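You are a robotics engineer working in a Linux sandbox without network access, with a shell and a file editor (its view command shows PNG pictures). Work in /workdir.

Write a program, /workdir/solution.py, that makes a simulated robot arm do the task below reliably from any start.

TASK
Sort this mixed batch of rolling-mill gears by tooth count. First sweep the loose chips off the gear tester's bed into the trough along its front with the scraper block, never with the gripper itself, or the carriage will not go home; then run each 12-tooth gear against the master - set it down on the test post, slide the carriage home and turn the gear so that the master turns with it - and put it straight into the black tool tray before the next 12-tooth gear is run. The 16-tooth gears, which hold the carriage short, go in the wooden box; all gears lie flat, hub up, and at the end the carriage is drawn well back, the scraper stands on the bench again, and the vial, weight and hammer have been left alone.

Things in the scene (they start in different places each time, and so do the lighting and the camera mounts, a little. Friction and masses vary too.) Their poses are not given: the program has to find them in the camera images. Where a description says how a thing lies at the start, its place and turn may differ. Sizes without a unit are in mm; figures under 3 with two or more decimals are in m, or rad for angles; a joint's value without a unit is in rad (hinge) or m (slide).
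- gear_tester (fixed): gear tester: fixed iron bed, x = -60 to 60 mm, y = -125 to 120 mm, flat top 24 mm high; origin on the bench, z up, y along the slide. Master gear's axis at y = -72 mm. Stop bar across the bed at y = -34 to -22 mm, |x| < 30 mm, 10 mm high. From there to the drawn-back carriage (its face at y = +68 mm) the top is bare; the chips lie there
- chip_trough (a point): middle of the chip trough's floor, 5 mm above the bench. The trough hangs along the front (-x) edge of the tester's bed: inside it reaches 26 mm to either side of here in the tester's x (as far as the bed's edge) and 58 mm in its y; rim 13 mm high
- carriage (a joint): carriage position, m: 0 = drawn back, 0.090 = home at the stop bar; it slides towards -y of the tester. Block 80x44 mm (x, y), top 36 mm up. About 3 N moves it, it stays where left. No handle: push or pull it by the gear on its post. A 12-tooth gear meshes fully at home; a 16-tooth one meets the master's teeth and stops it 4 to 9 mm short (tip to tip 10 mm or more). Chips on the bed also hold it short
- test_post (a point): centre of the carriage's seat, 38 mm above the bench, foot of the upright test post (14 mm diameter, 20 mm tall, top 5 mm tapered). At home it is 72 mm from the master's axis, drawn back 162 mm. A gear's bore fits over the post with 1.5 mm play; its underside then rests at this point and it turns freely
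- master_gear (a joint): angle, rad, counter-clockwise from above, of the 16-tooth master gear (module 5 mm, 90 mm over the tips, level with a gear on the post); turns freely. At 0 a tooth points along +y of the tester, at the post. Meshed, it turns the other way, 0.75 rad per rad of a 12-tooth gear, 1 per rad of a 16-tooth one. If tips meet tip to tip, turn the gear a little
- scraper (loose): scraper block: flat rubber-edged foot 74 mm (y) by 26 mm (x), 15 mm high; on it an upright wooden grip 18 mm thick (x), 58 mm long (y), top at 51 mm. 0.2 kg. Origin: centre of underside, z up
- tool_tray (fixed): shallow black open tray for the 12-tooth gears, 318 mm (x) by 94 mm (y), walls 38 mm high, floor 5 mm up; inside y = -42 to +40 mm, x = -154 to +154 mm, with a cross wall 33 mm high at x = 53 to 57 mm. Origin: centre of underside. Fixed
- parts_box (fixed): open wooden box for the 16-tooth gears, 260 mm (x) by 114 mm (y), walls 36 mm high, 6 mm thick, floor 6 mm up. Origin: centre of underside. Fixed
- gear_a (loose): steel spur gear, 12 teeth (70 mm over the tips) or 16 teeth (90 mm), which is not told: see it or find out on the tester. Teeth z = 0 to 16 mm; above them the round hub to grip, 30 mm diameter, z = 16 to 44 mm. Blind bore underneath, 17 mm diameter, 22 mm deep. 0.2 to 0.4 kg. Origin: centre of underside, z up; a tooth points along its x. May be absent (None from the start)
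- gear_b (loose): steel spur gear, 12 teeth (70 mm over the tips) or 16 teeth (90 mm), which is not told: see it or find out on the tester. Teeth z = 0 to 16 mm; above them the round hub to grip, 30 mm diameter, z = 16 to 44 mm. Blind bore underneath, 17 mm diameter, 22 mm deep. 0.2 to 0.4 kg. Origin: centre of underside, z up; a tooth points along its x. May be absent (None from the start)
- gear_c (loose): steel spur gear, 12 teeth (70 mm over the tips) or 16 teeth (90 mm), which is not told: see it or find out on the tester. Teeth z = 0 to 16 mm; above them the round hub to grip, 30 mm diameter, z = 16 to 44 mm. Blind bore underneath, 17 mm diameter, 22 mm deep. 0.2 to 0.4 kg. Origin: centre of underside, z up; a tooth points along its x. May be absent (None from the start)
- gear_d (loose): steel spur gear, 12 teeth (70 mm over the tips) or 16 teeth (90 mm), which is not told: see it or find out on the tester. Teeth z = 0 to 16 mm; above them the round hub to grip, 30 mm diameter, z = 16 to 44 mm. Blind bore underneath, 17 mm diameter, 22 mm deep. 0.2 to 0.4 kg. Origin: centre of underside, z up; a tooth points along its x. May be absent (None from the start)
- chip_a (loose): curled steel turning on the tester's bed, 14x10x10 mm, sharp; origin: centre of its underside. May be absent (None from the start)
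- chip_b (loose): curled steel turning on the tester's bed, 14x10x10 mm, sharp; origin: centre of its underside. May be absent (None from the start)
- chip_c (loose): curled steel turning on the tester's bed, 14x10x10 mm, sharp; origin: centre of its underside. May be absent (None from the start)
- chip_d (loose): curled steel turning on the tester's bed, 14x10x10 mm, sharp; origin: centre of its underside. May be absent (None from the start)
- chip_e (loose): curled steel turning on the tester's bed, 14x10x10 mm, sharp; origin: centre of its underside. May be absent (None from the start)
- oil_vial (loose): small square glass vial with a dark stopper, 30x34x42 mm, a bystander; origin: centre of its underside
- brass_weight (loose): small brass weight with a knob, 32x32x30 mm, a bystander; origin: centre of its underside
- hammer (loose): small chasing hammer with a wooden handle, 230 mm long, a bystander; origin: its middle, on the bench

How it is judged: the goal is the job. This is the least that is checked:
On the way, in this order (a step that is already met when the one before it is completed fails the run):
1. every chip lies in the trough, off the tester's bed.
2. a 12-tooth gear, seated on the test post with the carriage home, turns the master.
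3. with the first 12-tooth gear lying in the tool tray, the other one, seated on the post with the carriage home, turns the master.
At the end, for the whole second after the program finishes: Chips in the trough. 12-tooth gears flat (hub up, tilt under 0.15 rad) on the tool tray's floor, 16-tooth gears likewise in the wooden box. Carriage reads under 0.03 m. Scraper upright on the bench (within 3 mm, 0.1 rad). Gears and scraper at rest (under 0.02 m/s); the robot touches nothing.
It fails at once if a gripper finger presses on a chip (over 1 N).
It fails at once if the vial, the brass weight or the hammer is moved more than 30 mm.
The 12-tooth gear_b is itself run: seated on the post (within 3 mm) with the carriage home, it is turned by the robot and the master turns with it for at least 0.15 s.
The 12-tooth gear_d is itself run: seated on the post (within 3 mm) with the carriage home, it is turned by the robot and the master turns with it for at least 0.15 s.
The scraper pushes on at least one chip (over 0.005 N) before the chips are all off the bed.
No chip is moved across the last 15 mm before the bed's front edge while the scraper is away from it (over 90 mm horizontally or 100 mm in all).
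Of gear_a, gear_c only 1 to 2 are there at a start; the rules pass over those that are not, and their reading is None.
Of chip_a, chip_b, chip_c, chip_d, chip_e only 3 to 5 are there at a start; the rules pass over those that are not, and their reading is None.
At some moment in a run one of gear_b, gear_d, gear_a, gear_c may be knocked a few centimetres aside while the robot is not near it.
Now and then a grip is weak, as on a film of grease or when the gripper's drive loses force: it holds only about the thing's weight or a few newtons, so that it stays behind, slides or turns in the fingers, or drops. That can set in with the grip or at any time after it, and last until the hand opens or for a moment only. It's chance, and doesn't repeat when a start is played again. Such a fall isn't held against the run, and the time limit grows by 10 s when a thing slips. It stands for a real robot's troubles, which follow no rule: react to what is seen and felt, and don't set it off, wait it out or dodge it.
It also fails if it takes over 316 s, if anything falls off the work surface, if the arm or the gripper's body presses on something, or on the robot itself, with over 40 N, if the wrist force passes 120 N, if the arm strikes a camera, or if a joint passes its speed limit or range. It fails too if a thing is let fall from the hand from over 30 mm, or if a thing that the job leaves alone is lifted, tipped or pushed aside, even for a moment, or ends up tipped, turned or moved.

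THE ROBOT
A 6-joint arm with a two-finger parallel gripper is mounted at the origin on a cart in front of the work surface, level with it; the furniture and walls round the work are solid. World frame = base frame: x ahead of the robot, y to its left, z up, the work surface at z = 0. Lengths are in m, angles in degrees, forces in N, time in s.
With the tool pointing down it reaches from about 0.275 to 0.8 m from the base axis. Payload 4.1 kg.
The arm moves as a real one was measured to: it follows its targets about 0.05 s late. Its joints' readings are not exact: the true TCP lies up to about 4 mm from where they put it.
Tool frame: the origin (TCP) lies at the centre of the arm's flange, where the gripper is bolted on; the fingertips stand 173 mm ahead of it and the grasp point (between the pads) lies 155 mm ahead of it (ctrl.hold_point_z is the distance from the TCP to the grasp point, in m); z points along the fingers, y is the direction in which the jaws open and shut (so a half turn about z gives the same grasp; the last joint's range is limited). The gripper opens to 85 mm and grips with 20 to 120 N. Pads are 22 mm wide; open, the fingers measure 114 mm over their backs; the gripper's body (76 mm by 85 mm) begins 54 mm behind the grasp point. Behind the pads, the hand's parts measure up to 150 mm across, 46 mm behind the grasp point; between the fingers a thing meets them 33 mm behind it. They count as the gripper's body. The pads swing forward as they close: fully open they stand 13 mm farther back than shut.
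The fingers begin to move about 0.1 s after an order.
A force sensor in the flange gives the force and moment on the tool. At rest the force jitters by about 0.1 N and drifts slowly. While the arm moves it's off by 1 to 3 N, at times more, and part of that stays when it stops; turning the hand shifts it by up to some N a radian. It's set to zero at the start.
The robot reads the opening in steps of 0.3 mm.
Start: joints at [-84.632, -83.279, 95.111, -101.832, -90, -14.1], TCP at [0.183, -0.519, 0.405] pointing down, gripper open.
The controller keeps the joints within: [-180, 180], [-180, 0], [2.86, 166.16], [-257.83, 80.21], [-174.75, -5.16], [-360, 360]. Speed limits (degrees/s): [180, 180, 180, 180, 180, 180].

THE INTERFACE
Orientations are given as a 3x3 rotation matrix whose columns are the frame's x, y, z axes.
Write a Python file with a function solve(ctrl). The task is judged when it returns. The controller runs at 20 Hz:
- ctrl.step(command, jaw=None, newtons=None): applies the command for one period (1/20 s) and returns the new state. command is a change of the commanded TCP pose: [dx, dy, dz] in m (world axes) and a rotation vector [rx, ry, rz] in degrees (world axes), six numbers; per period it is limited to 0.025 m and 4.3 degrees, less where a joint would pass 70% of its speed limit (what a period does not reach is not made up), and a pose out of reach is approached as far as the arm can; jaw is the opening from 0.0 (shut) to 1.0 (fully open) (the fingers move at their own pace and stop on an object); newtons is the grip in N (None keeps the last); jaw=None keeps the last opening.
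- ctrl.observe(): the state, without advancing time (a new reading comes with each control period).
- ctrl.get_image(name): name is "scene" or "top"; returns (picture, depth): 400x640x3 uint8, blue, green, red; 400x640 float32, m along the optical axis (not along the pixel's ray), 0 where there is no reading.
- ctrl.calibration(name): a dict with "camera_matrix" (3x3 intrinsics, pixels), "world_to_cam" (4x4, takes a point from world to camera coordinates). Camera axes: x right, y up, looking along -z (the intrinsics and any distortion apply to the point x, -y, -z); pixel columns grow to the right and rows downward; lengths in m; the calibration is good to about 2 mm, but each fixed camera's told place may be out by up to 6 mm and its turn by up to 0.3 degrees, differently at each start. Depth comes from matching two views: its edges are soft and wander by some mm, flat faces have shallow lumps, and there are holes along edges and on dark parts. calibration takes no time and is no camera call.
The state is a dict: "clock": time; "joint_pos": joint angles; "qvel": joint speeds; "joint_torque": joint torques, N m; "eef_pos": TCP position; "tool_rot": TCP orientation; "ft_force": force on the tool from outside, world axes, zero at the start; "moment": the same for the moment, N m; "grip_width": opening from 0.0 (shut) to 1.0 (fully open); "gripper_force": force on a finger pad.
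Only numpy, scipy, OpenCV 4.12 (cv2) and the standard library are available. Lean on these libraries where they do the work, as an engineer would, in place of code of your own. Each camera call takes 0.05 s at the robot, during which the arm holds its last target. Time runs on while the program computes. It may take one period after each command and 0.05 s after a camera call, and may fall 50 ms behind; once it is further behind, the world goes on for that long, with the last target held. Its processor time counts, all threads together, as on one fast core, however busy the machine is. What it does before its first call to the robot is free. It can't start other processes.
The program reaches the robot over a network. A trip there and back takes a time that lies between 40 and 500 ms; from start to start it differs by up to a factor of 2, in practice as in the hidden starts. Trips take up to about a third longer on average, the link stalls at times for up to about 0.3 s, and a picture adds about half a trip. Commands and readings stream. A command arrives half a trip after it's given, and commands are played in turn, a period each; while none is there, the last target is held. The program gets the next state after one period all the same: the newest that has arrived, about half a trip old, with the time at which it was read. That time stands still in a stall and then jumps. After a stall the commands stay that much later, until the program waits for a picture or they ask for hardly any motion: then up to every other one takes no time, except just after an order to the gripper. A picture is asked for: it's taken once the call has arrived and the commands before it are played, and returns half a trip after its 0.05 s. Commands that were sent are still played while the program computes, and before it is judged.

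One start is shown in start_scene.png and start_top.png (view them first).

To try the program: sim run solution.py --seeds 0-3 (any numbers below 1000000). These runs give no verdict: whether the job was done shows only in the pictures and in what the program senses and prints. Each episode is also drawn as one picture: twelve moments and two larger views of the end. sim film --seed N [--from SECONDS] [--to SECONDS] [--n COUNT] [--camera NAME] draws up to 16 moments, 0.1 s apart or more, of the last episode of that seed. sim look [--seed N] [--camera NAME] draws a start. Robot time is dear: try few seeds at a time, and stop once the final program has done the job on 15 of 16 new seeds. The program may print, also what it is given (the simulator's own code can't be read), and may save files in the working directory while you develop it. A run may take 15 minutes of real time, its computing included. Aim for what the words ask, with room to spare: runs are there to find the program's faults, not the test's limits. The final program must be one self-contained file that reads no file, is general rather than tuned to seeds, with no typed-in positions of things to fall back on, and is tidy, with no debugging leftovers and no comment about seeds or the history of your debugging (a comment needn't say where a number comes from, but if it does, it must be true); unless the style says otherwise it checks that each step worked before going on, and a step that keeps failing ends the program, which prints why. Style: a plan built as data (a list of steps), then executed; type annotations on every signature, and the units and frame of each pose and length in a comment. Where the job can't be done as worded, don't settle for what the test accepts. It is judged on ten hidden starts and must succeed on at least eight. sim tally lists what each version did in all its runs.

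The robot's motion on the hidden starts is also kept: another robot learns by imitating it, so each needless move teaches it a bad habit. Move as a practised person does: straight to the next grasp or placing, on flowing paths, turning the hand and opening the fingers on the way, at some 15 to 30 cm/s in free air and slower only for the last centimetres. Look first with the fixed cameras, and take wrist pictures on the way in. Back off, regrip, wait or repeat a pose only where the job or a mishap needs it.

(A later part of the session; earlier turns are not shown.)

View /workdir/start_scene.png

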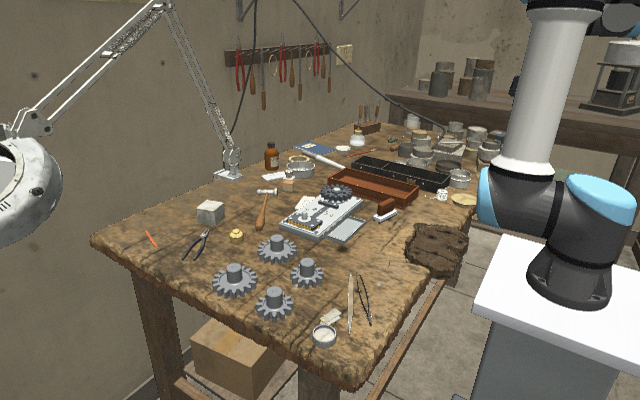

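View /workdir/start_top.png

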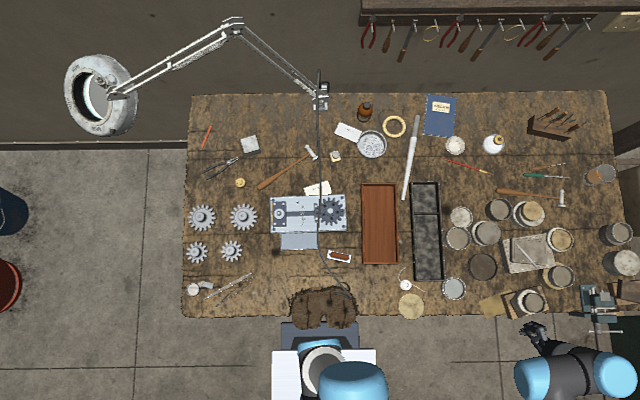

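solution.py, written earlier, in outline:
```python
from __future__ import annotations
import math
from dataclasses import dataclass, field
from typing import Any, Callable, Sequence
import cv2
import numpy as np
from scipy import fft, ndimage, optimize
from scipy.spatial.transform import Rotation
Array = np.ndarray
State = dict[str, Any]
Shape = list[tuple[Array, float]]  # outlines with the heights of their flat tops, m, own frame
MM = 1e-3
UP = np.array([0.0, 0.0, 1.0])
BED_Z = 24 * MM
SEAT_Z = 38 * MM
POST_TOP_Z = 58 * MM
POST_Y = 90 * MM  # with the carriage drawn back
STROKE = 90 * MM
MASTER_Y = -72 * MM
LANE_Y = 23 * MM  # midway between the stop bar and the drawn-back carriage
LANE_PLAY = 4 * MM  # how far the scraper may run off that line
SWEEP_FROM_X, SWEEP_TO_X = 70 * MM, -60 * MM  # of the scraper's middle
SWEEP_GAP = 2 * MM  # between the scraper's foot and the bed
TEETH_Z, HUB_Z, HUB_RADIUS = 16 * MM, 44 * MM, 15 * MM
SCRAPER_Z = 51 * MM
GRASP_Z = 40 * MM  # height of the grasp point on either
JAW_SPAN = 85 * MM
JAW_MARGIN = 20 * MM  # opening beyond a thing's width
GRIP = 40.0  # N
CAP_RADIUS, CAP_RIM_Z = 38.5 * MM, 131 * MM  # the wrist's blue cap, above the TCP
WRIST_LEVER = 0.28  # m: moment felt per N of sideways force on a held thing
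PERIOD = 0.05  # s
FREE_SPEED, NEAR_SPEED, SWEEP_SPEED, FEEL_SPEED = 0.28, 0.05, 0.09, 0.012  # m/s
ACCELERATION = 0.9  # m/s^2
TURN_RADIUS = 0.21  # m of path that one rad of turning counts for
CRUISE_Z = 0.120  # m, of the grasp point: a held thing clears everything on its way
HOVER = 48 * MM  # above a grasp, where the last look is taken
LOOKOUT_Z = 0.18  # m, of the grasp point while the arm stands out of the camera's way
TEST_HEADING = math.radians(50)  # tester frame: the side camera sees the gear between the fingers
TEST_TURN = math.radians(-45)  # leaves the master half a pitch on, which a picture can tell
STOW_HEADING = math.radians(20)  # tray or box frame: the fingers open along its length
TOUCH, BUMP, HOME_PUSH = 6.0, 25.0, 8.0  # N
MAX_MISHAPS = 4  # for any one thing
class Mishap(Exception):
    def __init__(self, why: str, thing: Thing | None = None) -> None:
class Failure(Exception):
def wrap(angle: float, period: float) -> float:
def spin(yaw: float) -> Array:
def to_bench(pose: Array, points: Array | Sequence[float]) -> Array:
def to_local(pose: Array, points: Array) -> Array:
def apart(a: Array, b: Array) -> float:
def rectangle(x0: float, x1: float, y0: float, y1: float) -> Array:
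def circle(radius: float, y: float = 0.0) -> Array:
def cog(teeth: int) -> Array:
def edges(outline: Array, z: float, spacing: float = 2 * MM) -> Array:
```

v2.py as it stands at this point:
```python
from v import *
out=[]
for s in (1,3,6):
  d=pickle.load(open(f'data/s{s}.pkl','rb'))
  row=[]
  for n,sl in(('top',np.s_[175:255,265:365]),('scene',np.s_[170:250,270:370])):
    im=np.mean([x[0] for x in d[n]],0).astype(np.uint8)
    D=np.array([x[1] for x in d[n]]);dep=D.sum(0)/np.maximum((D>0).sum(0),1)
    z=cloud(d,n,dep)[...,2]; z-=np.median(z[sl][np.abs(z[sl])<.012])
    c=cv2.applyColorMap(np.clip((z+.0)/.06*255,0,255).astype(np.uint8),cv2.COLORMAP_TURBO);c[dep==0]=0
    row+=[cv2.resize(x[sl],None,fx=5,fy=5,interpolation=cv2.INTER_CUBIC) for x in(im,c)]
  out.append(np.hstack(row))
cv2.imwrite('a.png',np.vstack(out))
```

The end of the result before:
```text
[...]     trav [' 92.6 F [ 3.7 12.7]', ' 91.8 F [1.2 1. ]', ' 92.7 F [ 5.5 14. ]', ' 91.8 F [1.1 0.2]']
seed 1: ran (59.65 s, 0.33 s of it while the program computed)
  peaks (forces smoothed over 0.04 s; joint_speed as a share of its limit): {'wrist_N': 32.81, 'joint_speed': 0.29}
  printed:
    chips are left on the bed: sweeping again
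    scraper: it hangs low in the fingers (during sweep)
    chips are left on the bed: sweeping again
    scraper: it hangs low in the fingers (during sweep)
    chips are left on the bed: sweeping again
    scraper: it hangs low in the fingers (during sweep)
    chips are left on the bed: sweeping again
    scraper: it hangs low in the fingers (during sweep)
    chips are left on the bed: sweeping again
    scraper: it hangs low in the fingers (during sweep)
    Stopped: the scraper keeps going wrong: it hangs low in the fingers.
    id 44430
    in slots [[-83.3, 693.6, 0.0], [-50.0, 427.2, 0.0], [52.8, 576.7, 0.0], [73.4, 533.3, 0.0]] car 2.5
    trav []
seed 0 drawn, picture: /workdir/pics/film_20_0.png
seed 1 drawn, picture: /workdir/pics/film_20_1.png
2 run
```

```bash
cd /workdir; cat > lg.py <<'E'
import pickle,sys,numpy as np
np.set_printoptions(precision=1,suppress=True,linewidth=200)
L=pickle.load(open(f'data/r{sys.argv[1]}.pkl','rb'))
if len(sys.argv)==2:
    print('\n'.join(L['ev'])); print([(p*1e3,e[:2]*1e3) for p,e in L['sight']])
else:
  for cur,cmd,jaw,s in L['steps'][::int(sys.argv[4]) if len(sys.argv)>4 else 1]:
    if float(sys.argv[2])<=s['clock']<=float(sys.argv[3]):
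        R=s['tool_rot'];print(f"{s['clock']:.2f} {cur[0][:6]:6s}",(s['eef_pos']+R[:,2]*.1547)*1e3,f"{np.degrees(np.arctan2(R[1,1],R[0,1])):.0f}",s['ft_force'],np.array([-s['moment'][1],s['moment'][0]])/.28,f"w{s['grip_width']*85:.1f} g{s['gripper_force']:.0f}")
E
python3 lg.py 48900; python3 lg.py 44430; python3 lg.py 44430 9 17 2
```

View /workdir/pics/film_20_0.png

```text
4.4 pick scraper [441.7 -39.    0.   14.9]
9.8 sweep scraper [441.7 -39.    0.   14.9]
10.3 put_away scraper [441.7 -39.    0.   14.9]
13.9 pick 12-tooth gear 3 [584.8 244.9   0.    9.9]
16.0 seat 12-tooth gear 3 [584.8 244.9   0.    9.9] trav 4.5 F [-0.7 -0. ]
17.7 slide_home 12-tooth gear 3 [584.8 244.9   0.    9.9] trav 92.6 F [ 3.7 12.7]
19.1 turn 12-tooth gear 3 [584.8 244.9   0.    9.9] trav 91.8 F [1.2 1. ]
20.0 draw_back 12-tooth gear 3 [540.9 131.6  38.  -49.1] trav 2.0 F [-0.2 -2.7]
22.8 stow 12-tooth gear 3 [ 483.2 -170.8    5.   -35.1]
27.5 pick 12-tooth gear 4 [594.9 348.4   0.  -10.6]
30.3 seat 12-tooth gear 4 [594.9 348.4   0.  -10.6] trav 3.0 F [-0.8 -0. ]
32.1 slide_home 12-tooth gear 4 [594.9 348.4   0.  -10.6] trav 92.7 F [ 5.5 14. ]
33.5 turn 12-tooth gear 4 [594.9 348.4   0.  -10.6] trav 91.8 F [1.1 0.2]
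34.4 draw_back 12-tooth gear 4 [541.6 131.7  38.  -62.2] trav 4.5 F [ 0.2 -2.9]
37.3 stow 12-tooth gear 4 [ 387.2 -169.2    5.   -50.1]
41.4 pick 16-tooth gear 2 [468.9 251.3   0.   -0.5]
42.1 stow 16-tooth gear 2 [468.9 251.3   0.   -0.5]
43.9 recover 16-tooth gear 2 [468.4 251.6   0.   -4.2]
46.9 pick 16-tooth gear 2 [468.4 251.6   0.   -4.2]
50.6 stow 16-tooth gear 2 [ 601.1 -331.6    6.    -4.2]
55.8 pick 16-tooth gear 1 [444.7 380.8   0.   -5.3]
59.8 stow 16-tooth gear 1 [ 487.1 -329.3    6.    -5.3]
61.1 inspect  
[(array([441.7, -38.9]), array([3.8, 1.5])), (array([437.8, -40.3]), array([3.7, 1.9])), (array([581. , 243.2]), array([5.7, 0. ])), (array([ 479.3, -172.4]), array([3.7, 1.1])), (array([589.7, 348.1]), array([6.4, 0.7])), (array([ 383.4, -170.5]), array([3.8, 1.9])), (array([463.6, 250.6]), array([5.3, 0.6])), (array([513.5,  82. ]), array([4.5, 0.4])), (array([463.1, 251. ]), array([5.6, 0.4])), (array([ 596.7, -332.7]), array([ 4.1, -0.1])), (array([439.3, 380.2]), array([6. , 1.1])), (array([ 336.6, -396.3]), array([ 3. , -0.7]))]
4.5 pick scraper [443.3 -53.2   0.  167.9]
10.4 sweep scraper [443.3 -53.2   0.  167.9]
13.8 recover scraper [442.9 -53.1   0.  168.6]
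16.4 pick scraper [442.9 -53.1   0.  168.6]
22.4 sweep scraper [443.3 -53.2   0.  167.9]
25.8 recover scraper [442.6 -53.1   0.  168.3]
28.4 pick scraper [442.6 -53.1   0.  168.3]
34.3 sweep scraper [443.3 -53.2   0.  167.9]
37.7 recover scraper [442.7 -53.2   0.  168.9]
40.3 pick scraper [442.7 -53.2   0.  168.9]
46.3 sweep scraper [443.3 -53.2   0.  167.9]
49.7 recover scraper [442.7 -53.    0.  167.9]
52.3 pick scraper [442.7 -53.    0.  167.9]
58.2 sweep scraper [443.3 -53.2   0.  167.9]
[(array([443.3, -53.2]), array([-2.9,  3.4])), (array([446.1, -56.5]), array([-3. ,  3.4])), (array([ 396.4, -205.4]), array([-2.3,  1.9])), (array([445.8, -56.4]), array([-2.3,  3.7])), (array([445.9, -56.6]), array([-3. ,  3.4])), (array([ 396.4, -205.4]), array([-2.3,  1.9])), (array([445.3, -56.5]), array([-2.6,  3.4])), (array([445.9, -56.6]), array([-3. ,  3.4])), (array([ 396.4, -205.4]), array([-2.3,  1.9])), (array([445.5, -56.6]), array([-2.6,  3.4])), (array([445.9, -56.5]), array([-3. ,  3.4])), (array([ 396.4, -205.4]), array([-2.3,  1.9])), (array([445.5, -56.4]), array([-2.6,  3.4])), (array([445.9, -56.5]), array([-3. ,  3.4]))]
9.07 sweep  [505.5  31.6 116. ] 176 [-2.  -0.1 -1.5] [0.4 0.6] w17.3 g40
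9.18 sweep  [491.4  10.5 119.6] 174 [-2.  -0.2 -1.4] [0.1 0.1] w17.3 g40
9.28 sweep  [476.2 -12.  119.5] 172 [-2.9 -0.3 -1.2] [-0.  0.] w17.3 g40
9.38 sweep  [462.1 -33.1 115.6] 170 [-4.2 -2.6 -1.1] [-0.4 -0.5] w17.3 g40
9.47 sweep  [451.8 -48.5 106.3] 169 [-4.3 -2.2 -0.9] [-0.5 -0.6] w17.3 g40
9.57 sweep  [446.8 -56.   91.2] 168 [-4.1 -1.4  0.2] [-0.5 -0.7] w17.3 g40
9.68 sweep  [446.1 -56.8  72.3] 168 [-3.2 -1.3 -2.3] [-0.1  0. ] w17.3 g40
9.78 sweep  [445.8 -56.5  56.8] 168 [-4.2 -1.5 -2.4] [-0.1  0. ] w17.3 g40
9.88 sweep  [445.9 -56.5  48.9] 168 [-3.6 -1.3 -1.8] [-0.1  0. ] w17.3 g40
9.97 sweep  [446.  -56.6  44. ] 168 [-3.7 -1.3 -2.1] [-0. -0.] w17.3 g40
10.07 sweep  [446.  -56.6  40.4] 168 [-3.2 -1.4 -1.8] [-0.1  0. ] w17.3 g40
10.39 sweep  [446.1 -56.6  40. ] 168 [-17.1   3.2  25.3] [-13.6   4.5] w17.3 g44
10.49 recove [446.1 -56.6  40.1] 168 [-14.    2.1  18. ] [-10.6   3.4] w17.3 g43
10.59 recove [446.1 -56.6  40.2] 168 [-4.2 -1.   2. ] [-0.6  0.2] w17.3 g41
10.69 recove [446.1 -56.6  40.1] 168 [-4.7 -0.8  3.8] [-1.3  0.5] w17.3 g41
10.79 recove [446.1 -56.6  40.1] 168 [-4.7 -0.8  4.1] [-1.3  0.5] w17.3 g41
10.89 recove [446.1 -56.6  40.2] 168 [-2.9 -1.2 -1. ] [0.5 0. ] w17.3 g40
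10.99 recove [445.8 -56.5  42.1] 168 [-3.3 -1.4 -3.1] [-0.1  0. ] w17.3 g40
11.09 recove [445.7 -56.4  50.8] 168 [-4.2 -1.8 -3.8] [-0.  0.] w17.3 g40
11.19 recove [445.7 -56.5  68.6] 168 [-4.  -1.  -2.9] [-0. -0.] w17.3 g40
11.29 recove [446.  -56.6  91.6] 168 [-3.5 -0.9 -1.3] [ 0.1 -0. ] w17.3 g40
11.39 recove [446.3 -56.7 109.8] 168 [-3.  -1.6 -1.3] [ 0. -0.] w17.3 g40
11.49 recove [446.5 -56.7 118.7] 168 [-3.2 -1.5  1.1] [ 0.1 -0. ] w17.3 g40
11.59 recove [446.5 -56.7 112.4] 168 [-4.2 -1.2 -0.1] [-0. -0.] w17.3 g40
11.69 recove [446.5 -56.7  96. ] 168 [-4.  -1.3 -1. ] [-0.  0.] w17.3 g40
11.79 recove [446.2 -56.6  74.5] 168 [-3.3 -0.9 -2.3] [-0.2 -0.1] w17.3 g40
11.89 recove [445.8 -56.5  57.8] 168 [-3.7 -0.6 -2.4] [-0.2  0. ] w17.3 g40
11.99 recove [445.9 -56.5  49.2] 168 [-3.2 -1.9 -2.1] [-0.1 -0. ] w17.3 g40
12.09 recove [446.  -56.6  44.2] 168 [-3.1 -1.3 -1.9] [-0.1 -0. ] w17.3 g40
12.19 recove [446.  -56.6  40.6] 168 [-3.7 -1.  -1.8] [-0.1 -0. ] w17.3 g40
12.29 recove [446.2 -56.6  40. ] 168 [-19.5   4.5  31.6] [-16.1   5.6] w17.3 g45
12.39 recove [446.1 -56.6  40. ] 168 [-17.2   3.3  25.7] [-13.8   4.6] w17.3 g44
12.49 recove [446.3 -56.6  39.8] 168 [-3.3 -1.1  1.1] [ 0.1 -0. ] w22.1 g0
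12.59 recove [446.2 -56.6  39.6] 168 [-3.5 -0.8  0.8] [-0.1 -0.1] w36.6 g0
12.69 recove [446.1 -56.6  40.1] 168 [-3.8 -1.   0.4] [-0.1 -0.1] w38.0 g0
12.79 recove [446.  -56.6  44.9] 168 [-3.9 -1.5 -1.4] [-0.1 -0. ] w38.0 g0
12.89 recove [445.9 -56.5  58.2] 168 [-2.9 -1.4 -1.8] [-0.1  0. ] w38.0 g0
12.99 recove [446.1 -56.7  78.9] 168 [-2.8 -2.  -0. ] [0.  0.1] w38.0 g0
13.09 recove [445.2 -60.1  99.3] 168 [-2.9  1.4  0. ] [0.3 0.6] w38.0 g0
13.19 recove [441.1 -72.4 116.1] 168 [-3.4  0.6  0.3] [0.1 0.5] w38.0 g0
13.29 recove [434.4 -92.2 131.1] 168 [-2.7  0.4  0.2] [0.1 0.3] w38.0 g0
13.39 recove [ 426.5 -115.9  143.6] 168 [-3.7  0.2 -0.4] [-0.   0.1] w38.0 g0
13.49 recove [ 418.2 -140.6  154. ] 168 [-4.4 -1.3 -0.1] [-0. -0.] w38.0 g0
13.59 recove [ 410.  -165.   163.8] 168 [-3.9 -2.1 -0.4] [-0.1 -0.2] w38.0 g0
13.69 recove [ 403.1 -185.8  172.2] 168 [-3.4 -2.2 -0.4] [-0.2 -0.5] w38.0 g0
13.79 recove [ 398.6 -199.2  177.5] 168 [-3.3 -2.1  0. ] [-0.2 -0.5] w38.0 g0
14.11 pick   [ 396.4 -205.3  180. ] 168 [-3.5 -0.8 -0.2] [-0.1  0. ] w38.0 g0
14.21 pick   [ 396.5 -205.2  180. ] 168 [-3.6 -0.9 -0. ] [-0. -0.] w38.0 g0
14.31 pick   [ 397.1 -203.4  179.2] 168 [-3.9 -2.1  0.4] [-0.2 -0.4] w38.0 g0
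14.41 pick   [ 399.8 -195.6  176. ] 168 [-4.1 -2.3  0.8] [-0.2 -0.6] w38.0 g0
14.51 pick   [ 405.1 -179.7  169.7] 168 [-4.1 -1.9 -0.2] [-0.2 -0.5] w38.0 g0
14.61 pick   [ 412.5 -157.1  160.5] 168 [-3.4 -1.7  0.4] [-0.1 -0.2] w38.0 g0
14.71 pick   [ 420.7 -132.3  150.5] 168 [-3.6 -1.2  0.4] [-0.1 -0. ] w38.0 g0
14.81 pick   [ 428.9 -107.7  139.7] 168 [-3.5 -1.6  0.1] [-0.1  0. ] w38.0 g0
14.91 pick   [436.6 -84.6 126.5] 168 [-3.4 -1.3  1.4] [0.  0.2] w38.0 g0
15.01 pick   [442.5 -66.6 111.2] 169 [-3.2 -1.1  0.8] [0.1 0.5] w38.0 g0
15.11 pick   [445.1 -57.9  97.1] 169 [-3.4 -1.3 -0.3] [-0.   0.4] w38.0 g0
15.43 pick   [445.8 -56.4  87.9] 169 [-3.3 -1.3  0.3] [-0. -0.] w38.0 g0
15.53 pick   [445.8 -56.4  87.9] 169 [-3.5 -1.1  0.4] [-0.1 -0. ] w38.0 g0
15.62 pick   [445.9 -56.5  85.8] 169 [-3.8 -1.3  1. ] [-0.1 -0. ] w38.0 g0
15.72 pick   [446.  -56.6  77.4] 169 [-3.6 -1.2  1. ] [-0. -0.] w38.0 g0
15.82 pick   [445.8 -56.5  63.2] 169 [-3.5 -1.  -0.2] [-0.1 -0. ] w38.0 g0
15.93 pick   [445.5 -56.5  50.1] 169 [-3.4 -1.  -0.4] [-0.1 -0. ] w38.0 g0
16.02 pick   [445.4 -56.5  42.8] 169 [-3.9 -1.3  0.1] [-0.1 -0. ] w38.0 g0
16.12 pick   [445.4 -56.5  40.2] 169 [-3.6 -1.5  0.1] [-0.1 -0. ] w38.0 g0
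16.23 pick   [445.5 -56.5  39.9] 169 [-3.7 -1.4  0.6] [-0.1  0. ] w38.0 g0
16.32 pick   [445.6 -56.5  40. ] 169 [-3.4 -1.4  0.5] [-0. -0.] w26.0 g0
16.43 pick   [445.7 -56.6  40.1] 169 [-4.  -1.3  2.8] [-0.4  0.1] w17.3 g39
16.52 sweep  [445.7 -56.6  40.1] 169 [-4.1 -1.1  2.9] [-0.5  0.2] w17.3 g39
16.62 sweep  [445.4 -56.5  40.5] 169 [-3.6 -1.3 -2.3] [-0.1 -0. ] w17.3 g39
16.73 sweep  [445.2 -56.4  45.3] 169 [-3.7 -0.8 -3.8] [-0.1 -0. ] w17.3 g39
16.82 sweep  [445.2 -56.4  58.5] 169 [-3.6 -0.7 -4.4] [-0.  0.] w17.3 g39
16.93 sweep  [445.5 -56.5  77.9] 169 [-2.8 -1.3 -1.5] [0.1 0. ] w17.3 g39
```

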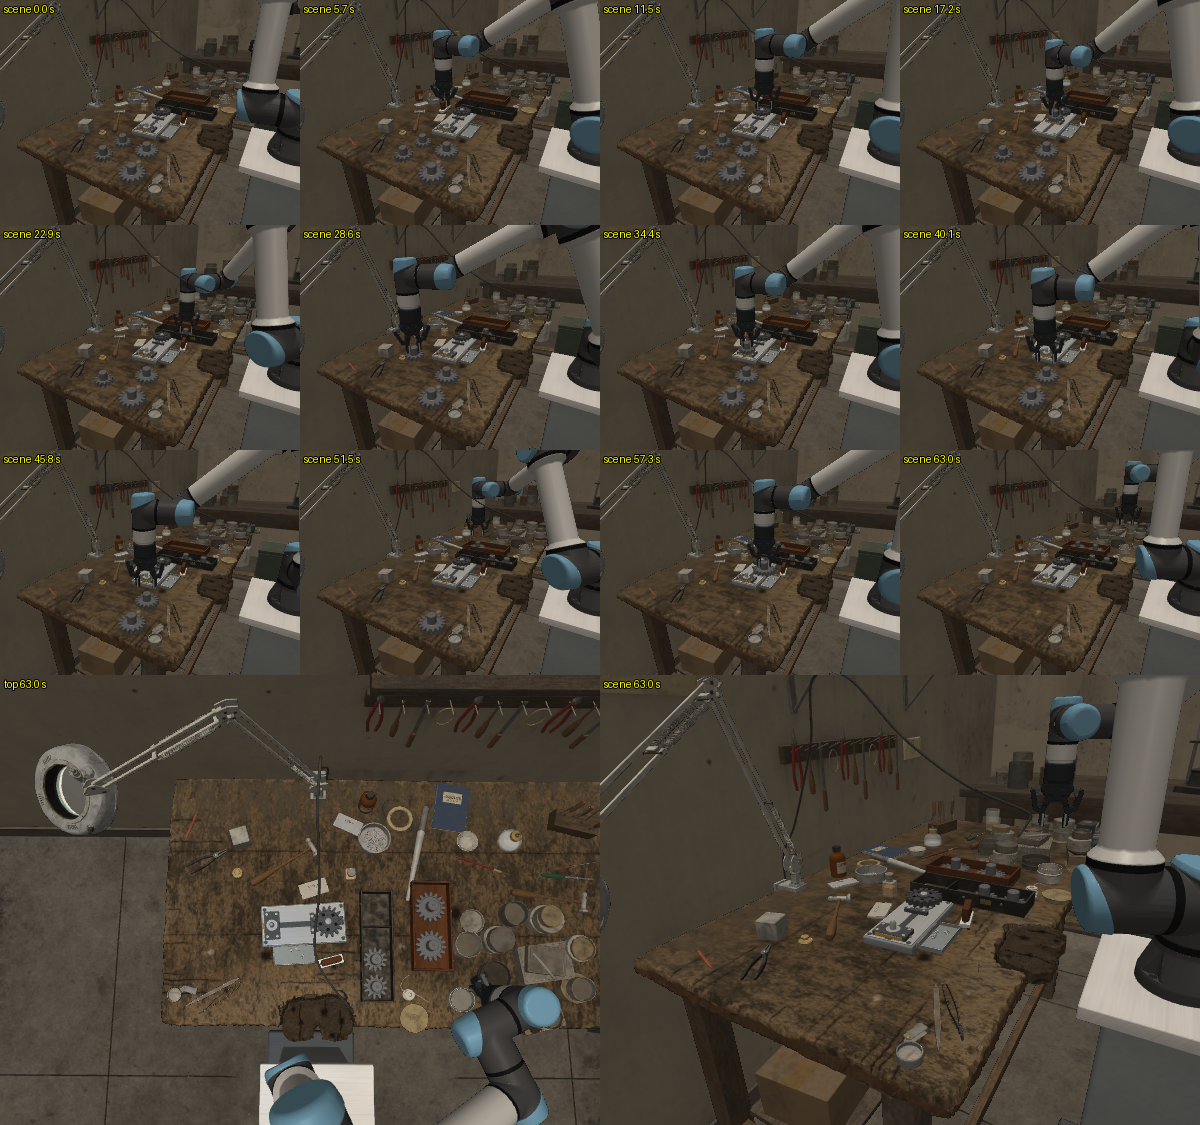

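```bash
cd /workdir; python3 lg.py 48900 15.1 22.9 2;python3 lg.py 48900 29.8 30.4 2; python3 lg.py 48900 36.7 37.2 2; python3 lg.py 48900 41.1 42.3 1;  python3 lg.py 48900 50.1 50.5 2; python3 lg.py 48900 6 8.6 3
cat > chips.py <<'E'
import pickle,sys,glob,numpy as np,cv2,solution as S
rows=[]
for f in sys.argv[1:]:
  L=pickle.load(open(f'data/r{f}.pkl','rb'))
  class C:
    def calibration(s,n): return L[n]
  c=S.Camera(C(),'top');c.axes,c.origin=L['cams']['top'];row=[]
  P=[p for p in L['pics'] if p[0]=='top']
  for p in(P[0],[p for p in P if p[2] and p[2][0]=='sweep'][0],P[-1]):
    pic=S.Picture(c,cv2.GaussianBlur(p[3][0].astype(np.float32),(0,0),.6),p[3][1])
    x,y=np.meshgrid(np.arange(70,-130,-.5),np.arange(110,-50,-.5),indexing='ij')
    im=S.sample(p[3][0],c.project(S.to_bench(L['tester'],np.stack([x,y,24+0*x],-1)*1e-3))).copy()
    b=S.Bench.__new__(S.Bench);b.picture=pic;b.tester=L['tester'];b.carriage=.004;b.top=c
    try:
      for q in np.vstack([b.chips_on_bed(),b.chips_in_trough()]): cv2.circle(im,(int((110-q[1]*1e3)*2),int((70-q[0]*1e3)*2)),0,(0,0,255),-1)
    except Exception as e: print(e)
    row.append(im)
  rows.append(np.hstack(row))
if len(rows)%2: rows.append(0*rows[0])
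cv2.imwrite('a.png',np.vstack([np.hstack(rows[i:i+2]) for i in range(0,len(rows),2)]))
E
python3 chips.py 48900 44430
```

View /workdir/a.png

```text
15.13 seat   [538.  129.2 110. ] -127 [-7.9 -1.7 -2.5] [-1.2 -1. ] w28.5 g40
15.23 seat   [537.1 127.4 102.1] -127 [-6.1 -0.7 -3.8] [-0.8 -0.1] w28.5 g40
15.33 seat   [537.2 127.6  97.9] -127 [-6.5 -0.4 -3.3] [-0.7 -0. ] w28.5 g40
15.43 seat   [537.2 127.7  95. ] -127 [-6.3 -0.7 -2.9] [-0.7 -0.1] w28.5 g40
15.53 seat   [537.2 127.7  92. ] -127 [-6.6 -0.9 -2.9] [-0.7 -0. ] w28.5 g40
15.63 seat   [537.2 127.7  89. ] -127 [-5.8 -0.7 -2.9] [-0.6 -0. ] w28.5 g40
15.73 seat   [537.2 127.7  86. ] -127 [-5.7 -0.4 -2.6] [-0.7 -0. ] w28.5 g40
15.83 seat   [537.2 127.7  83. ] -127 [-6.3 -0.4 -2.7] [-0.7 -0. ] w28.5 g40
15.93 seat   [537.2 127.7  80.2] -127 [-6.3 -0.2 -3.1] [-0.8 -0. ] w28.5 g40
16.03 seat   [537.2 127.7  78.3] -127 [-6.2 -0.5 -2.8] [-0.7 -0. ] w28.5 g40
16.13 slide_ [537.4 127.7  78. ] -127 [-7.3 -0.5  2. ] [-1.5  0. ] w28.5 g40
16.23 slide_ [537.5 127.   78. ] -127 [-6.5  0.8  0.2] [-0.7  0.9] w28.5 g40
16.33 slide_ [537.7 122.3  78. ] -127 [-5.6  4.9 -0.4] [0.1 4.7] w28.5 g40
16.43 slide_ [538.3 113.   78. ] -127 [-5.5  3.4 -1. ] [0.7 4.3] w28.5 g40
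16.53 slide_ [538.9 102.9  78. ] -127 [-4.8  4.5 -1.1] [1.2 4.3] w28.5 g40
16.63 slide_ [539.5  92.9  78. ] -127 [-4.1  4.5 -1.9] [1.6 4.4] w28.5 g40
16.73 slide_ [540.1  82.9  78. ] -127 [-3.5  4.9 -1.8] [2.  4.4] w28.5 g40
16.83 slide_ [540.6  72.9  78. ] -127 [-3.   4.6 -2.2] [2.5 4.4] w28.5 g40
16.93 slide_ [541.2  63.   78. ] -127 [-2.2  3.7 -2.8] [2.8 4.4] w28.5 g40
17.03 slide_ [541.8  53.3  78. ] -127 [-2.8  3.4 -1.7] [3.  3.9] w28.5 g40
17.13 slide_ [542.1  47.   78. ] -127 [-2.9  2.5 -1.8] [2.8 2.9] w28.5 g40
17.23 slide_ [542.2  44.9  78. ] -127 [-2.9  2.8 -2.4] [2.8 3.3] w28.5 g40
17.33 slide_ [542.3  43.8  78. ] -127 [-2.8  3.2 -2.8] [2.9 3.4] w28.5 g40
17.43 slide_ [542.4  42.7  78. ] -127 [-2.8  2.9 -2.9] [2.9 3.4] w28.5 g40
17.53 slide_ [542.4  41.5  78. ] -127 [-2.8  3.  -3.3] [2.8 3.3] w28.5 g40
17.63 slide_ [542.5  40.3  78. ] -127 [-2.8  3.7 -3.2] [3.1 4.1] w28.5 g40
17.73 slide_ [542.6  39.8  78. ] -127 [-2.3 12.7 -1.5] [ 3.7 12.7] w28.5 g40
17.83 turn   [542.7  39.9  78.1] -127 [-3.7  9.5 -0.6] [2.3 9.8] w28.5 g40
17.93 turn   [542.7  40.5  78. ] -127 [-4.7  1.6 -1.7] [0.9 1.7] w28.5 g40
18.03 turn   [542.7  40.6  78. ] -129 [-4.7  1.1 -1.3] [0.7 1.3] w28.5 g40
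18.13 turn   [542.7  40.6  78. ] -132 [-4.6  1.7 -1.5] [0.6 1.6] w28.5 g40
18.23 turn   [542.7  40.6  78. ] -136 [-4.3  1.1 -1.4] [0.4 1.7] w28.5 g40
18.33 turn   [542.7  40.6  78. ] -141 [-2.6  1.6 -0.8] [0.6 1.6] w28.5 g40
18.43 turn   [542.7  40.6  78. ] -145 [-2.5  1.7 -0.7] [0.7 1.4] w28.5 g40
18.53 turn   [542.7  40.6  78. ] -150 [-1.4  1.9 -0.6] [0.8 1.5] w28.5 g40
18.63 turn   [542.7  40.6  78. ] -154 [-0.5  2.5 -1.8] [1.  1.6] w28.5 g40
18.73 turn   [542.7  40.6  78. ] -158 [ 0.4  2.1 -1.1] [1.1 1.6] w28.5 g40
18.83 turn   [542.7  40.6  78. ] -163 [ 1.1  2.3 -1.2] [1.2 1.3] w28.5 g40
18.93 turn   [542.7  40.6  78. ] -167 [ 2.3  1.3 -1.6] [1.2 1. ] w28.5 g40
19.03 turn   [542.7  40.6  78. ] -170 [ 2.4  0.7 -1.1] [1.1 1. ] w28.5 g40
19.13 draw_b [542.7  40.6  78. ] -172 [ 2.8  0.7 -1. ] [1.1 1. ] w28.5 g40
19.23 draw_b [542.7  40.7  78. ] -172 [ 2.5 -0.1 -0.7] [ 1.  -0.1] w28.5 g40
19.33 draw_b [542.5  43.   78. ] -172 [ 1.5 -2.5 -1.1] [ 0.4 -1.1] w28.5 g40
19.43 draw_b [542.1  51.7  78.1] -172 [ 1.1 -6.5  0.7] [-0.4 -5.3] w28.5 g40
19.53 draw_b [541.3  66.   78.1] -172 [ 1.2 -6.   0.6] [-0.3 -4.9] w28.5 g40
19.63 draw_b [540.4  81.2  78.1] -172 [ 1.  -5.1  0.5] [-0.4 -4.8] w28.5 g40
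19.73 draw_b [539.6  96.2  78.1] -172 [ 0.9 -5.7  0.9] [-0.4 -4.8] w28.5 g40
19.83 draw_b [538.8 111.1  78.1] -172 [ 0.8 -5.7  0.2] [-0.4 -4.5] w28.5 g40
19.93 draw_b [538.  123.6  78.1] -172 [ 1.2 -3.8  0.4] [-0.3 -3.1] w28.5 g40
20.03 draw_b [537.7 130.2  78.1] -172 [ 1.5 -3.4  0.5] [-0.2 -2.7] w28.5 g40
20.34 stow   [537.6 131.9  78.1] -172 [ 1.7 -3.3  0.8] [-0.1 -2.4] w28.5 g40
20.44 stow   [537.4 132.   78.6] -172 [ 2.6 -2.6 -4.4] [ 0.7 -2.2] w28.5 g40
20.54 stow   [537.1 132.   83.9] -172 [ 2.3 -2.4 -5.1] [ 0.5 -1.9] w28.5 g40
20.64 stow   [537.3 132.1  96.2] -172 [ 2.3 -0.9 -4.2] [0.3 0.1] w28.5 g40
20.74 stow   [536.9 128.9 108.3] -172 [ 1.7  1.5 -3. ] [0.6 1.1] w28.5 g40
20.84 stow   [534.  114.2 114.7] -171 [ 2.2  1.3 -2.8] [0.5 0.8] w28.5 g40
20.94 stow   [529.5  90.5 118.1] -170 [ 1.3 -0.4 -3.1] [0.4 0.4] w28.5 g40
21.04 stow   [524.3  63.4 119.6] -169 [ 0.7 -0.2 -3.1] [0.2 0.1] w28.5 g40
21.14 stow   [519.   36.  119.8] -168 [ 1.6  1.2 -2.9] [0.2 0.1] w28.5 g40
21.24 stow   [513.8   8.7 119.8] -167 [ 2.2  0.2 -2.9] [0.2 0. ] w28.5 g40
21.34 stow   [508.6 -18.6 119.8] -166 [ 1.4  0.1 -2.9] [0.2 0.1] w28.5 g40
21.44 stow   [503.4 -45.8 119.8] -165 [ 0.1  0.4 -2.8] [0.1 0.1] w28.5 g40
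21.54 stow   [498.2 -73.1 119.8] -165 [-0.1  0.8 -2.7] [0.2 0.1] w28.5 g40
21.64 stow   [ 493.  -100.4  119.4] -164 [ 0.8  1.7 -3.1] [0.1 0.1] w28.5 g40
21.74 stow   [ 487.9 -127.4  117.2] -163 [ 0.6  0.7 -2.7] [ 0.1 -0. ] w28.5 g40
21.84 stow   [ 483.3 -151.5  111.6] -162 [ 1.  -0.2 -1.9] [-0.  -0.5] w28.5 g40
21.94 stow   [ 480.2 -167.6  101.6] -161 [ 0.3 -0.4 -1.4] [-0.1 -0.8] w28.5 g40
22.04 stow   [ 479.3 -172.7   86.1] -161 [-0.3 -0.5 -1.8] [-0.  -0.4] w28.5 g40
22.14 stow   [ 479.1 -172.4   68.7] -161 [ 0.4  0.4 -3.9] [-0.1  0.1] w28.5 g40
22.24 stow   [ 478.9 -172.1   57.2] -161 [-0.6  0.3 -3.4] [-0.   0.1] w28.5 g40
22.34 stow   [ 479.1 -172.2   51.4] -161 [ 0.2  0.4 -2.9] [0.1 0. ] w28.5 g40
22.44 stow   [ 479.1 -172.2   47.1] -161 [-0.1  0.4 -3.1] [0. 0.] w28.5 g40
22.54 stow   [ 479.1 -172.2   44.5] -161 [ 0.1  0.  -3.2] [-0.  0.] w28.5 g40
22.64 stow   [ 479.2 -172.3   44.3] -161 [-0.3  0.2 -1.2] [-0.2  0.1] w28.5 g40
22.74 stow   [ 479.2 -172.3   44.3] -161 [ 0.1 -0.  -1.8] [0.1 0. ] w28.5 g40
29.84 seat   [537.  129.2  87.4] -127 [-6.3 -0.5 -2.2] [-0.7 -0. ] w28.5 g40
29.94 seat   [537.  129.2  84.4] -127 [-6.3 -0.2 -2.4] [-0.7 -0. ] w28.5 g40
30.04 seat   [537.  129.2  81.5] -127 [-6.3 -0.9 -2.2] [-0.7 -0.1] w28.5 g40
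30.14 seat   [537.  129.2  79.1] -127 [-6.4 -0.5 -1.9] [-0.7 -0. ] w28.5 g40
30.15 seat   [537.  129.2  79. ] -127 [-6.5 -0.6 -2. ] [-0.7 -0. ] w28.5 g40
30.34 seat   [537.  129.2  77.8] -127 [-6.3 -0.5 -1.4] [-0.8 -0. ] w28.5 g40
36.79 stow   [ 383.  -170.3   57.5] -161 [-0.1  0.4 -3.2] [-0.   0.1] w28.5 g40
36.89 stow   [ 383.2 -170.4   51.7] -161 [ 0.1  0.2 -2.2] [0.1 0. ] w28.5 g40
36.99 stow   [ 383.2 -170.4   47.2] -161 [ 0.4  0.1 -2.4] [0.1 0. ] w28.5 g40
37.09 stow   [ 383.2 -170.4   44.6] -161 [ 0.1  0.1 -2.5] [0.  0.1] w28.5 g40
37.19 stow   [ 383.2 -170.4   44.3] -161 [ 0.2 -0.1 -2. ] [ 0. -0.] w28.5 g40
41.14 pick   [463.5 250.6  40.1] -161 [0.  0.2 0. ] [0.1 0.1] w50.1 g0
41.19 pick   [463.6 250.6  39.9] -161 [0.3 0.  0. ] [0.1 0.1] w50.1 g0
41.24 pick   [463.6 250.6  39.9] -161 [0.3 0.2 0.3] [0.1 0. ] w50.1 g0
41.29 pick   [463.6 250.7  40. ] -161 [0.3 0.1 0.2] [0.1 0. ] w44.2 g0
41.34 pick   [463.6 250.7  40. ] -161 [0.3 0.2 0. ] [0.1 0. ] w36.9 g0
41.39 pick   [463.7 250.7  40. ] -161 [0.1 0.3 5.9] [-0.8 -0.1] w29.4 g10
41.44 pick   [463.8 250.7  40.2] -161 [0.1 0.4 2.6] [0.  0.1] w28.5 g40
41.49 stow   [463.8 250.7  40.2] -161 [0.2 0.2 2.5] [-0.   0.1] w28.5 g40
41.54 stow   [463.8 250.7  40.2] -161 [0.2 0.2 2.8] [0.  0.1] w28.5 g40
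41.59 stow   [463.7 250.7  40.2] -161 [ 0.6  0.2 -1.8] [0.5 0.2] w28.5 g39
41.64 stow   [463.5 250.6  40.7] -161 [-0.1  0.1 -3.1] [0.  0.1] w28.8 g33
41.69 stow   [463.4 250.6  42.4] -161 [-0.1  0.2 -3. ] [0.1 0.2] w29.1 g20
41.74 stow   [463.3 250.6  46.1] -161 [ 0.7  0.2 -2.9] [0.4 0.2] w29.1 g17
41.79 stow   [463.3 250.5  51.9] -161 [-0.7  0.2 -2.7] [-0.   0.1] w29.1 g14
41.84 stow   [463.3 250.5  60. ] -161 [-1.2 -0.7 -2.4] [-0.4 -0.1] w29.1 g7
41.89 stow   [463.4 250.6  69.8] -161 [-0.8  0.1 -0.8] [0. 0.] w24.3 g0
41.94 stow   [463.7 250.5  80.1] -161 [ 0.2 -0.5 -0.1] [0.1 0.1] w16.2 g0
41.99 stow   [463.9 249.8  89.6] -161 [ 0.3  1.1 -0.3] [-0.   0.5] w8.4 g0
42.04 stow   [464.7 246.9  97.7] -161 [0.3 1.  0.1] [-0.1  0.6] w0.8 g0
42.09 stow   [465.8 242.2 104.2] -161 [0.1 0.1 0.2] [ 0.1 -0.1] w0.0 g0
42.14 recove [466.7 238.2 108.9] -161 [ 0.2 -0.4  0. ] [ 0.1 -0.2] w0.0 g0
42.19 recove [467.3 235.7 112. ] -161 [ 0.8 -0.1  0.2] [ 0.1 -0.2] w0.0 g0
42.24 recove [467.6 234.5 113.4] -161 [ 0.5 -0.1  0.4] [ 0.1 -0.2] w0.0 g0
42.29 recove [467.5 234.3 113.5] -161 [ 0.1  0.2 -0.3] [-0.1  0. ] w0.0 g0
50.18 stow   [ 596.7 -332.7   51.1] -161 [ 0.   0.2 -3.3] [ 0.1 -0. ] w28.5 g40
50.28 stow   [ 596.7 -332.7   46.9] -161 [-4.9  6.1 19.1] [-4.7  5.2] w28.5 g42
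50.38 stow   [ 597.4 -333.2   46.7] -161 [-2.9  2.7 15.8] [-3.2  2.3] w28.5 g42
50.48 stow   [ 596.8 -332.7   47.1] -161 [ 0.   0.2 -1.7] [ 0.2 -0.1] w28.5 g40
6.03 sweep  [611.6  66.4  78.6] -177 [ 2.6 -0.5 -2.4] [ 0.3 -0.1] w17.3 g39
6.17 sweep  [611.7  66.3  69.8] -177 [ 2.6 -0.9 -1.4] [ 0.3 -0.1] w17.3 g39
6.33 sweep  [611.6  66.3  65.9] -177 [ 2.7 -1.  -1.8] [ 0.3 -0.1] w17.3 g39
6.47 sweep  [609.2  66.1  65.8] -177 [ 3.6 -0.6 -1.6] [ 0.9 -0.1] w17.3 g39
6.62 sweep  [597.6  65.5  65.8] -177 [ 2.9 -0.8 -2. ] [ 0.4 -0.1] w17.3 g39
6.78 sweep  [584.   64.8  65.8] -177 [ 3.  -1.1 -2.3] [ 0.4 -0. ] w17.3 g39
6.92 sweep  [570.6  64.   65.8] -177 [ 2.8 -0.5 -1.7] [ 0.4 -0.1] w17.3 g39
7.08 sweep  [557.1  63.3  65.8] -177 [ 3.3 -0.8 -1.8] [ 0.6 -0.1] w17.3 g39
7.22 sweep  [543.6  62.5  65.8] -177 [ 3.5 -0.7 -2.3] [ 0.5 -0.1] w17.3 g39
7.38 sweep  [530.2  61.8  65.9] -177 [ 3.7 -0.8 -2.1] [ 0.4 -0. ] w17.3 g39
7.53 sweep  [519.4  61.2  65.9] -177 [ 3.3 -0.5 -2.2] [ 0.4 -0. ] w17.3 g39
7.67 sweep  [511.9  60.7  65.9] -177 [ 3.  -0.7 -2.3] [ 0.5 -0.1] w17.3 g39
7.83 sweep  [504.4  60.3  65.9] -177 [ 3.4 -0.7 -2.3] [ 0.5 -0.1] w17.3 g40
7.97 sweep  [496.9  59.9  65.9] -177 [ 2.9 -1.1 -2.2] [ 0.4 -0. ] w17.3 g40
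8.12 sweep  [489.4  59.5  65.9] -177 [ 3.  -0.7 -1.9] [ 0.4 -0.1] w17.3 g40
8.28 sweep  [483.1  59.2  65.9] -177 [ 2.9 -0.9 -2.1] [ 0.2 -0.1] w17.3 g40
8.43 sweep  [481.8  59.1  66.6] -177 [ 3.  -1.1 -2.5] [ 0.3 -0.1] w17.3 g40
8.57 sweep  [481.6  59.1  77.8] -177 [ 2.8 -1.2 -4.5] [ 0.4 -0.1] w17.3 g40
```

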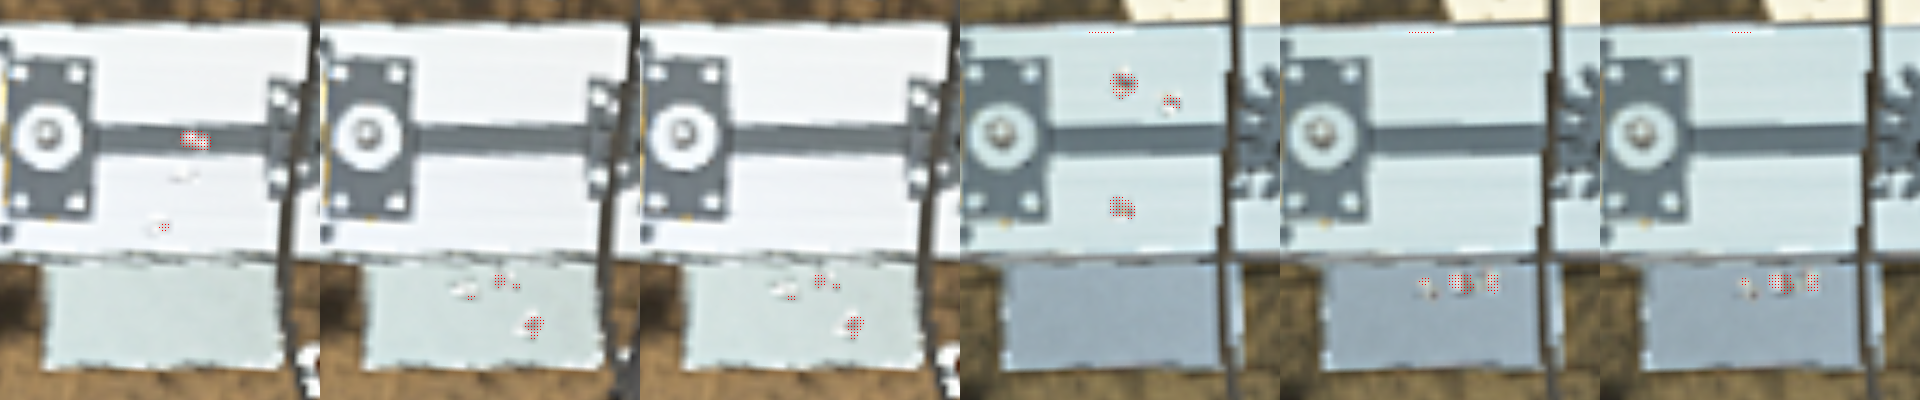

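```bash
cd /workdir; cat > off3.py <<'E'
import pickle
import solution as S, numpy as np, cv2
from solution import *
np.set_printoptions(precision=1,suppress=True,linewidth=200)
class C:
    def __init__(s,d): s.d=d
    def calibration(s,n): return s.d[n+'_cal']
    def get_image(s,n): return s.d[n][0]
R=[]
for s in range(16):
  d=pickle.load(open(f'data/s{s}.pkl','rb'));b=Bench(C(d));p=b.picture;q=b.side.shoot();T=b.tester
  def off(pic,E,pose,span=(.002,.002,0,0)): return to_local(pose*[1,1,1,0]+[0,0,0,T[3]],pic.fit(E,pose,span)[:3])[:2]*1e3
  car=T+np.r_[b.slide*b.carriage,0]
  bed=edges(rectangle(-59,59,-124,119),BED_Z);st=edges(rectangle(-7.5,7.5,-15,60),BED_Z);st=st[abs(st[:,4])>.9]
  r=[*off(p,CARRIAGE_EDGES,car),*off(q,CARRIAGE_EDGES,car),*off(p,edges(circle(17,90),SEAT_Z),car),off(p,st,T)[0],*off(p,edges(circle(9,-72),.057),T),*off(q,edges(circle(9,-72),.057),T),*off(p,edges(cog(16),.008),b.master)]
  for m in(bed[:,0]>.0585,bed[:,0]<-.0585):
    for h in(bed[:,1]>.03,bed[:,1]<-.04): r.append(off(p,bed[m&h],T)[0])
  R.append(r)
R=np.array(R);print('car_top car_side seat stripe cap_top cap_side master_mid back+ back- front+ front-');print(R);print(R.mean(0));print(R.std(0))
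E
python3 off3.py
```

```text
car_top car_side seat stripe cap_top cap_side master_mid back+ back- front+ front-
[[-0.1 -0.1  0.2  0.5  0.1 -0.3  0.4  0.6 -0.4  2.4 -2.7  0.5 -0.3 -0.9 -0.8  2.6  1.1]
 [-0.5  0.1  0.8  1.8  0.2  0.6  0.3  0.9 -0.7  2.5 -1.3  0.3  0.  -1.7 -1.   2.6  1.7]
 [-0.1 -0.1  0.9  1.1  0.4  0.2  0.5  0.8 -0.4  0.4  0.6  0.5 -0.5 -1.  -0.5  2.1  1. ]
 [-0.1  0.2  1.2  0.4  0.3  0.5  0.4  0.8 -0.   3.  -2.4  0.4  0.1 -1.3 -0.8  2.7  1.8]
 [ 0.2 -0.   1.6  0.1  0.4  0.4  0.4  1.  -0.1  1.6 -2.5  0.3 -0.2 -0.5  0.2  0.4  0.5]
 [-0.2 -0.3  0.   0.6  0.4  0.1  0.7  1.  -0.2  1.4 -2.2  0.6 -0.  -1.3 -0.   1.3  0.9]
 [-0.2 -0.2 -0.   1.3  0.2 -0.1  0.4  0.7 -0.3  1.6 -1.7  0.5 -0.1 -1.2 -0.1  2.4  1.5]
 [ 0.   0.   0.6  1.3  0.3 -0.1  0.1  0.6 -0.4  1.5 -1.7  0.3 -0.1 -0.8  0.1 -0.1 -0.3]
 [ 0.1  0.1 -0.8  2.   0.3  0.4  0.7  0.8 -0.2  0.7 -0.7  0.5 -0.1 -1.3 -1.1  2.6  1.1]
 [ 0.2 -0.3 -0.3  1.7  0.4 -0.2  0.2  0.8 -0.1  1.3 -0.7  0.2  0.1 -0.7 -0.3  2.2  1.1]
 [-0.   0.1 -0.1  1.7  0.4  0.3  0.4  0.6 -0.9  0.2  0.2  0.6 -0.2 -1.4 -0.5  2.   1.8]
 [-0.2  0.1  0.6  0.9  0.2  0.2  0.5  1.2 -0.4  1.2 -1.   0.4 -0.5 -0.9 -0.6  2.9  2.7]
 [-0.1  0.1  0.9  1.   0.2  0.2  0.3  1.1 -0.   2.  -1.5  0.6 -0.1 -0.6 -0.3  2.1  1.3]
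 [-0.   0.2  1.2  1.6  0.4  0.1  0.5  0.8 -0.2  2.9 -1.5  0.3  0.  -1.  -0.4  2.5  0.8]
 [-0.1 -0.1  0.1  0.8  0.2  0.2  0.6  0.7 -0.1  2.2 -2.8  0.7 -0.1 -1.2 -0.9  2.7  1.1]
 [ 0.   0.   1.3  0.4  0.8  0.3  0.6  1.  -0.1  2.3 -2.2  0.6 -0.1 -1.4  0.2  2.7  2.7]]
[-0.1  0.   0.5  1.1  0.3  0.2  0.4  0.8 -0.3  1.7 -1.5  0.4 -0.1 -1.1 -0.4  2.1  1.3]
[0.2 0.2 0.7 0.6 0.2 0.2 0.2 0.2 0.2 0.8 1.  0.1 0.2 0.3 0.4 0.8 0.7]
```

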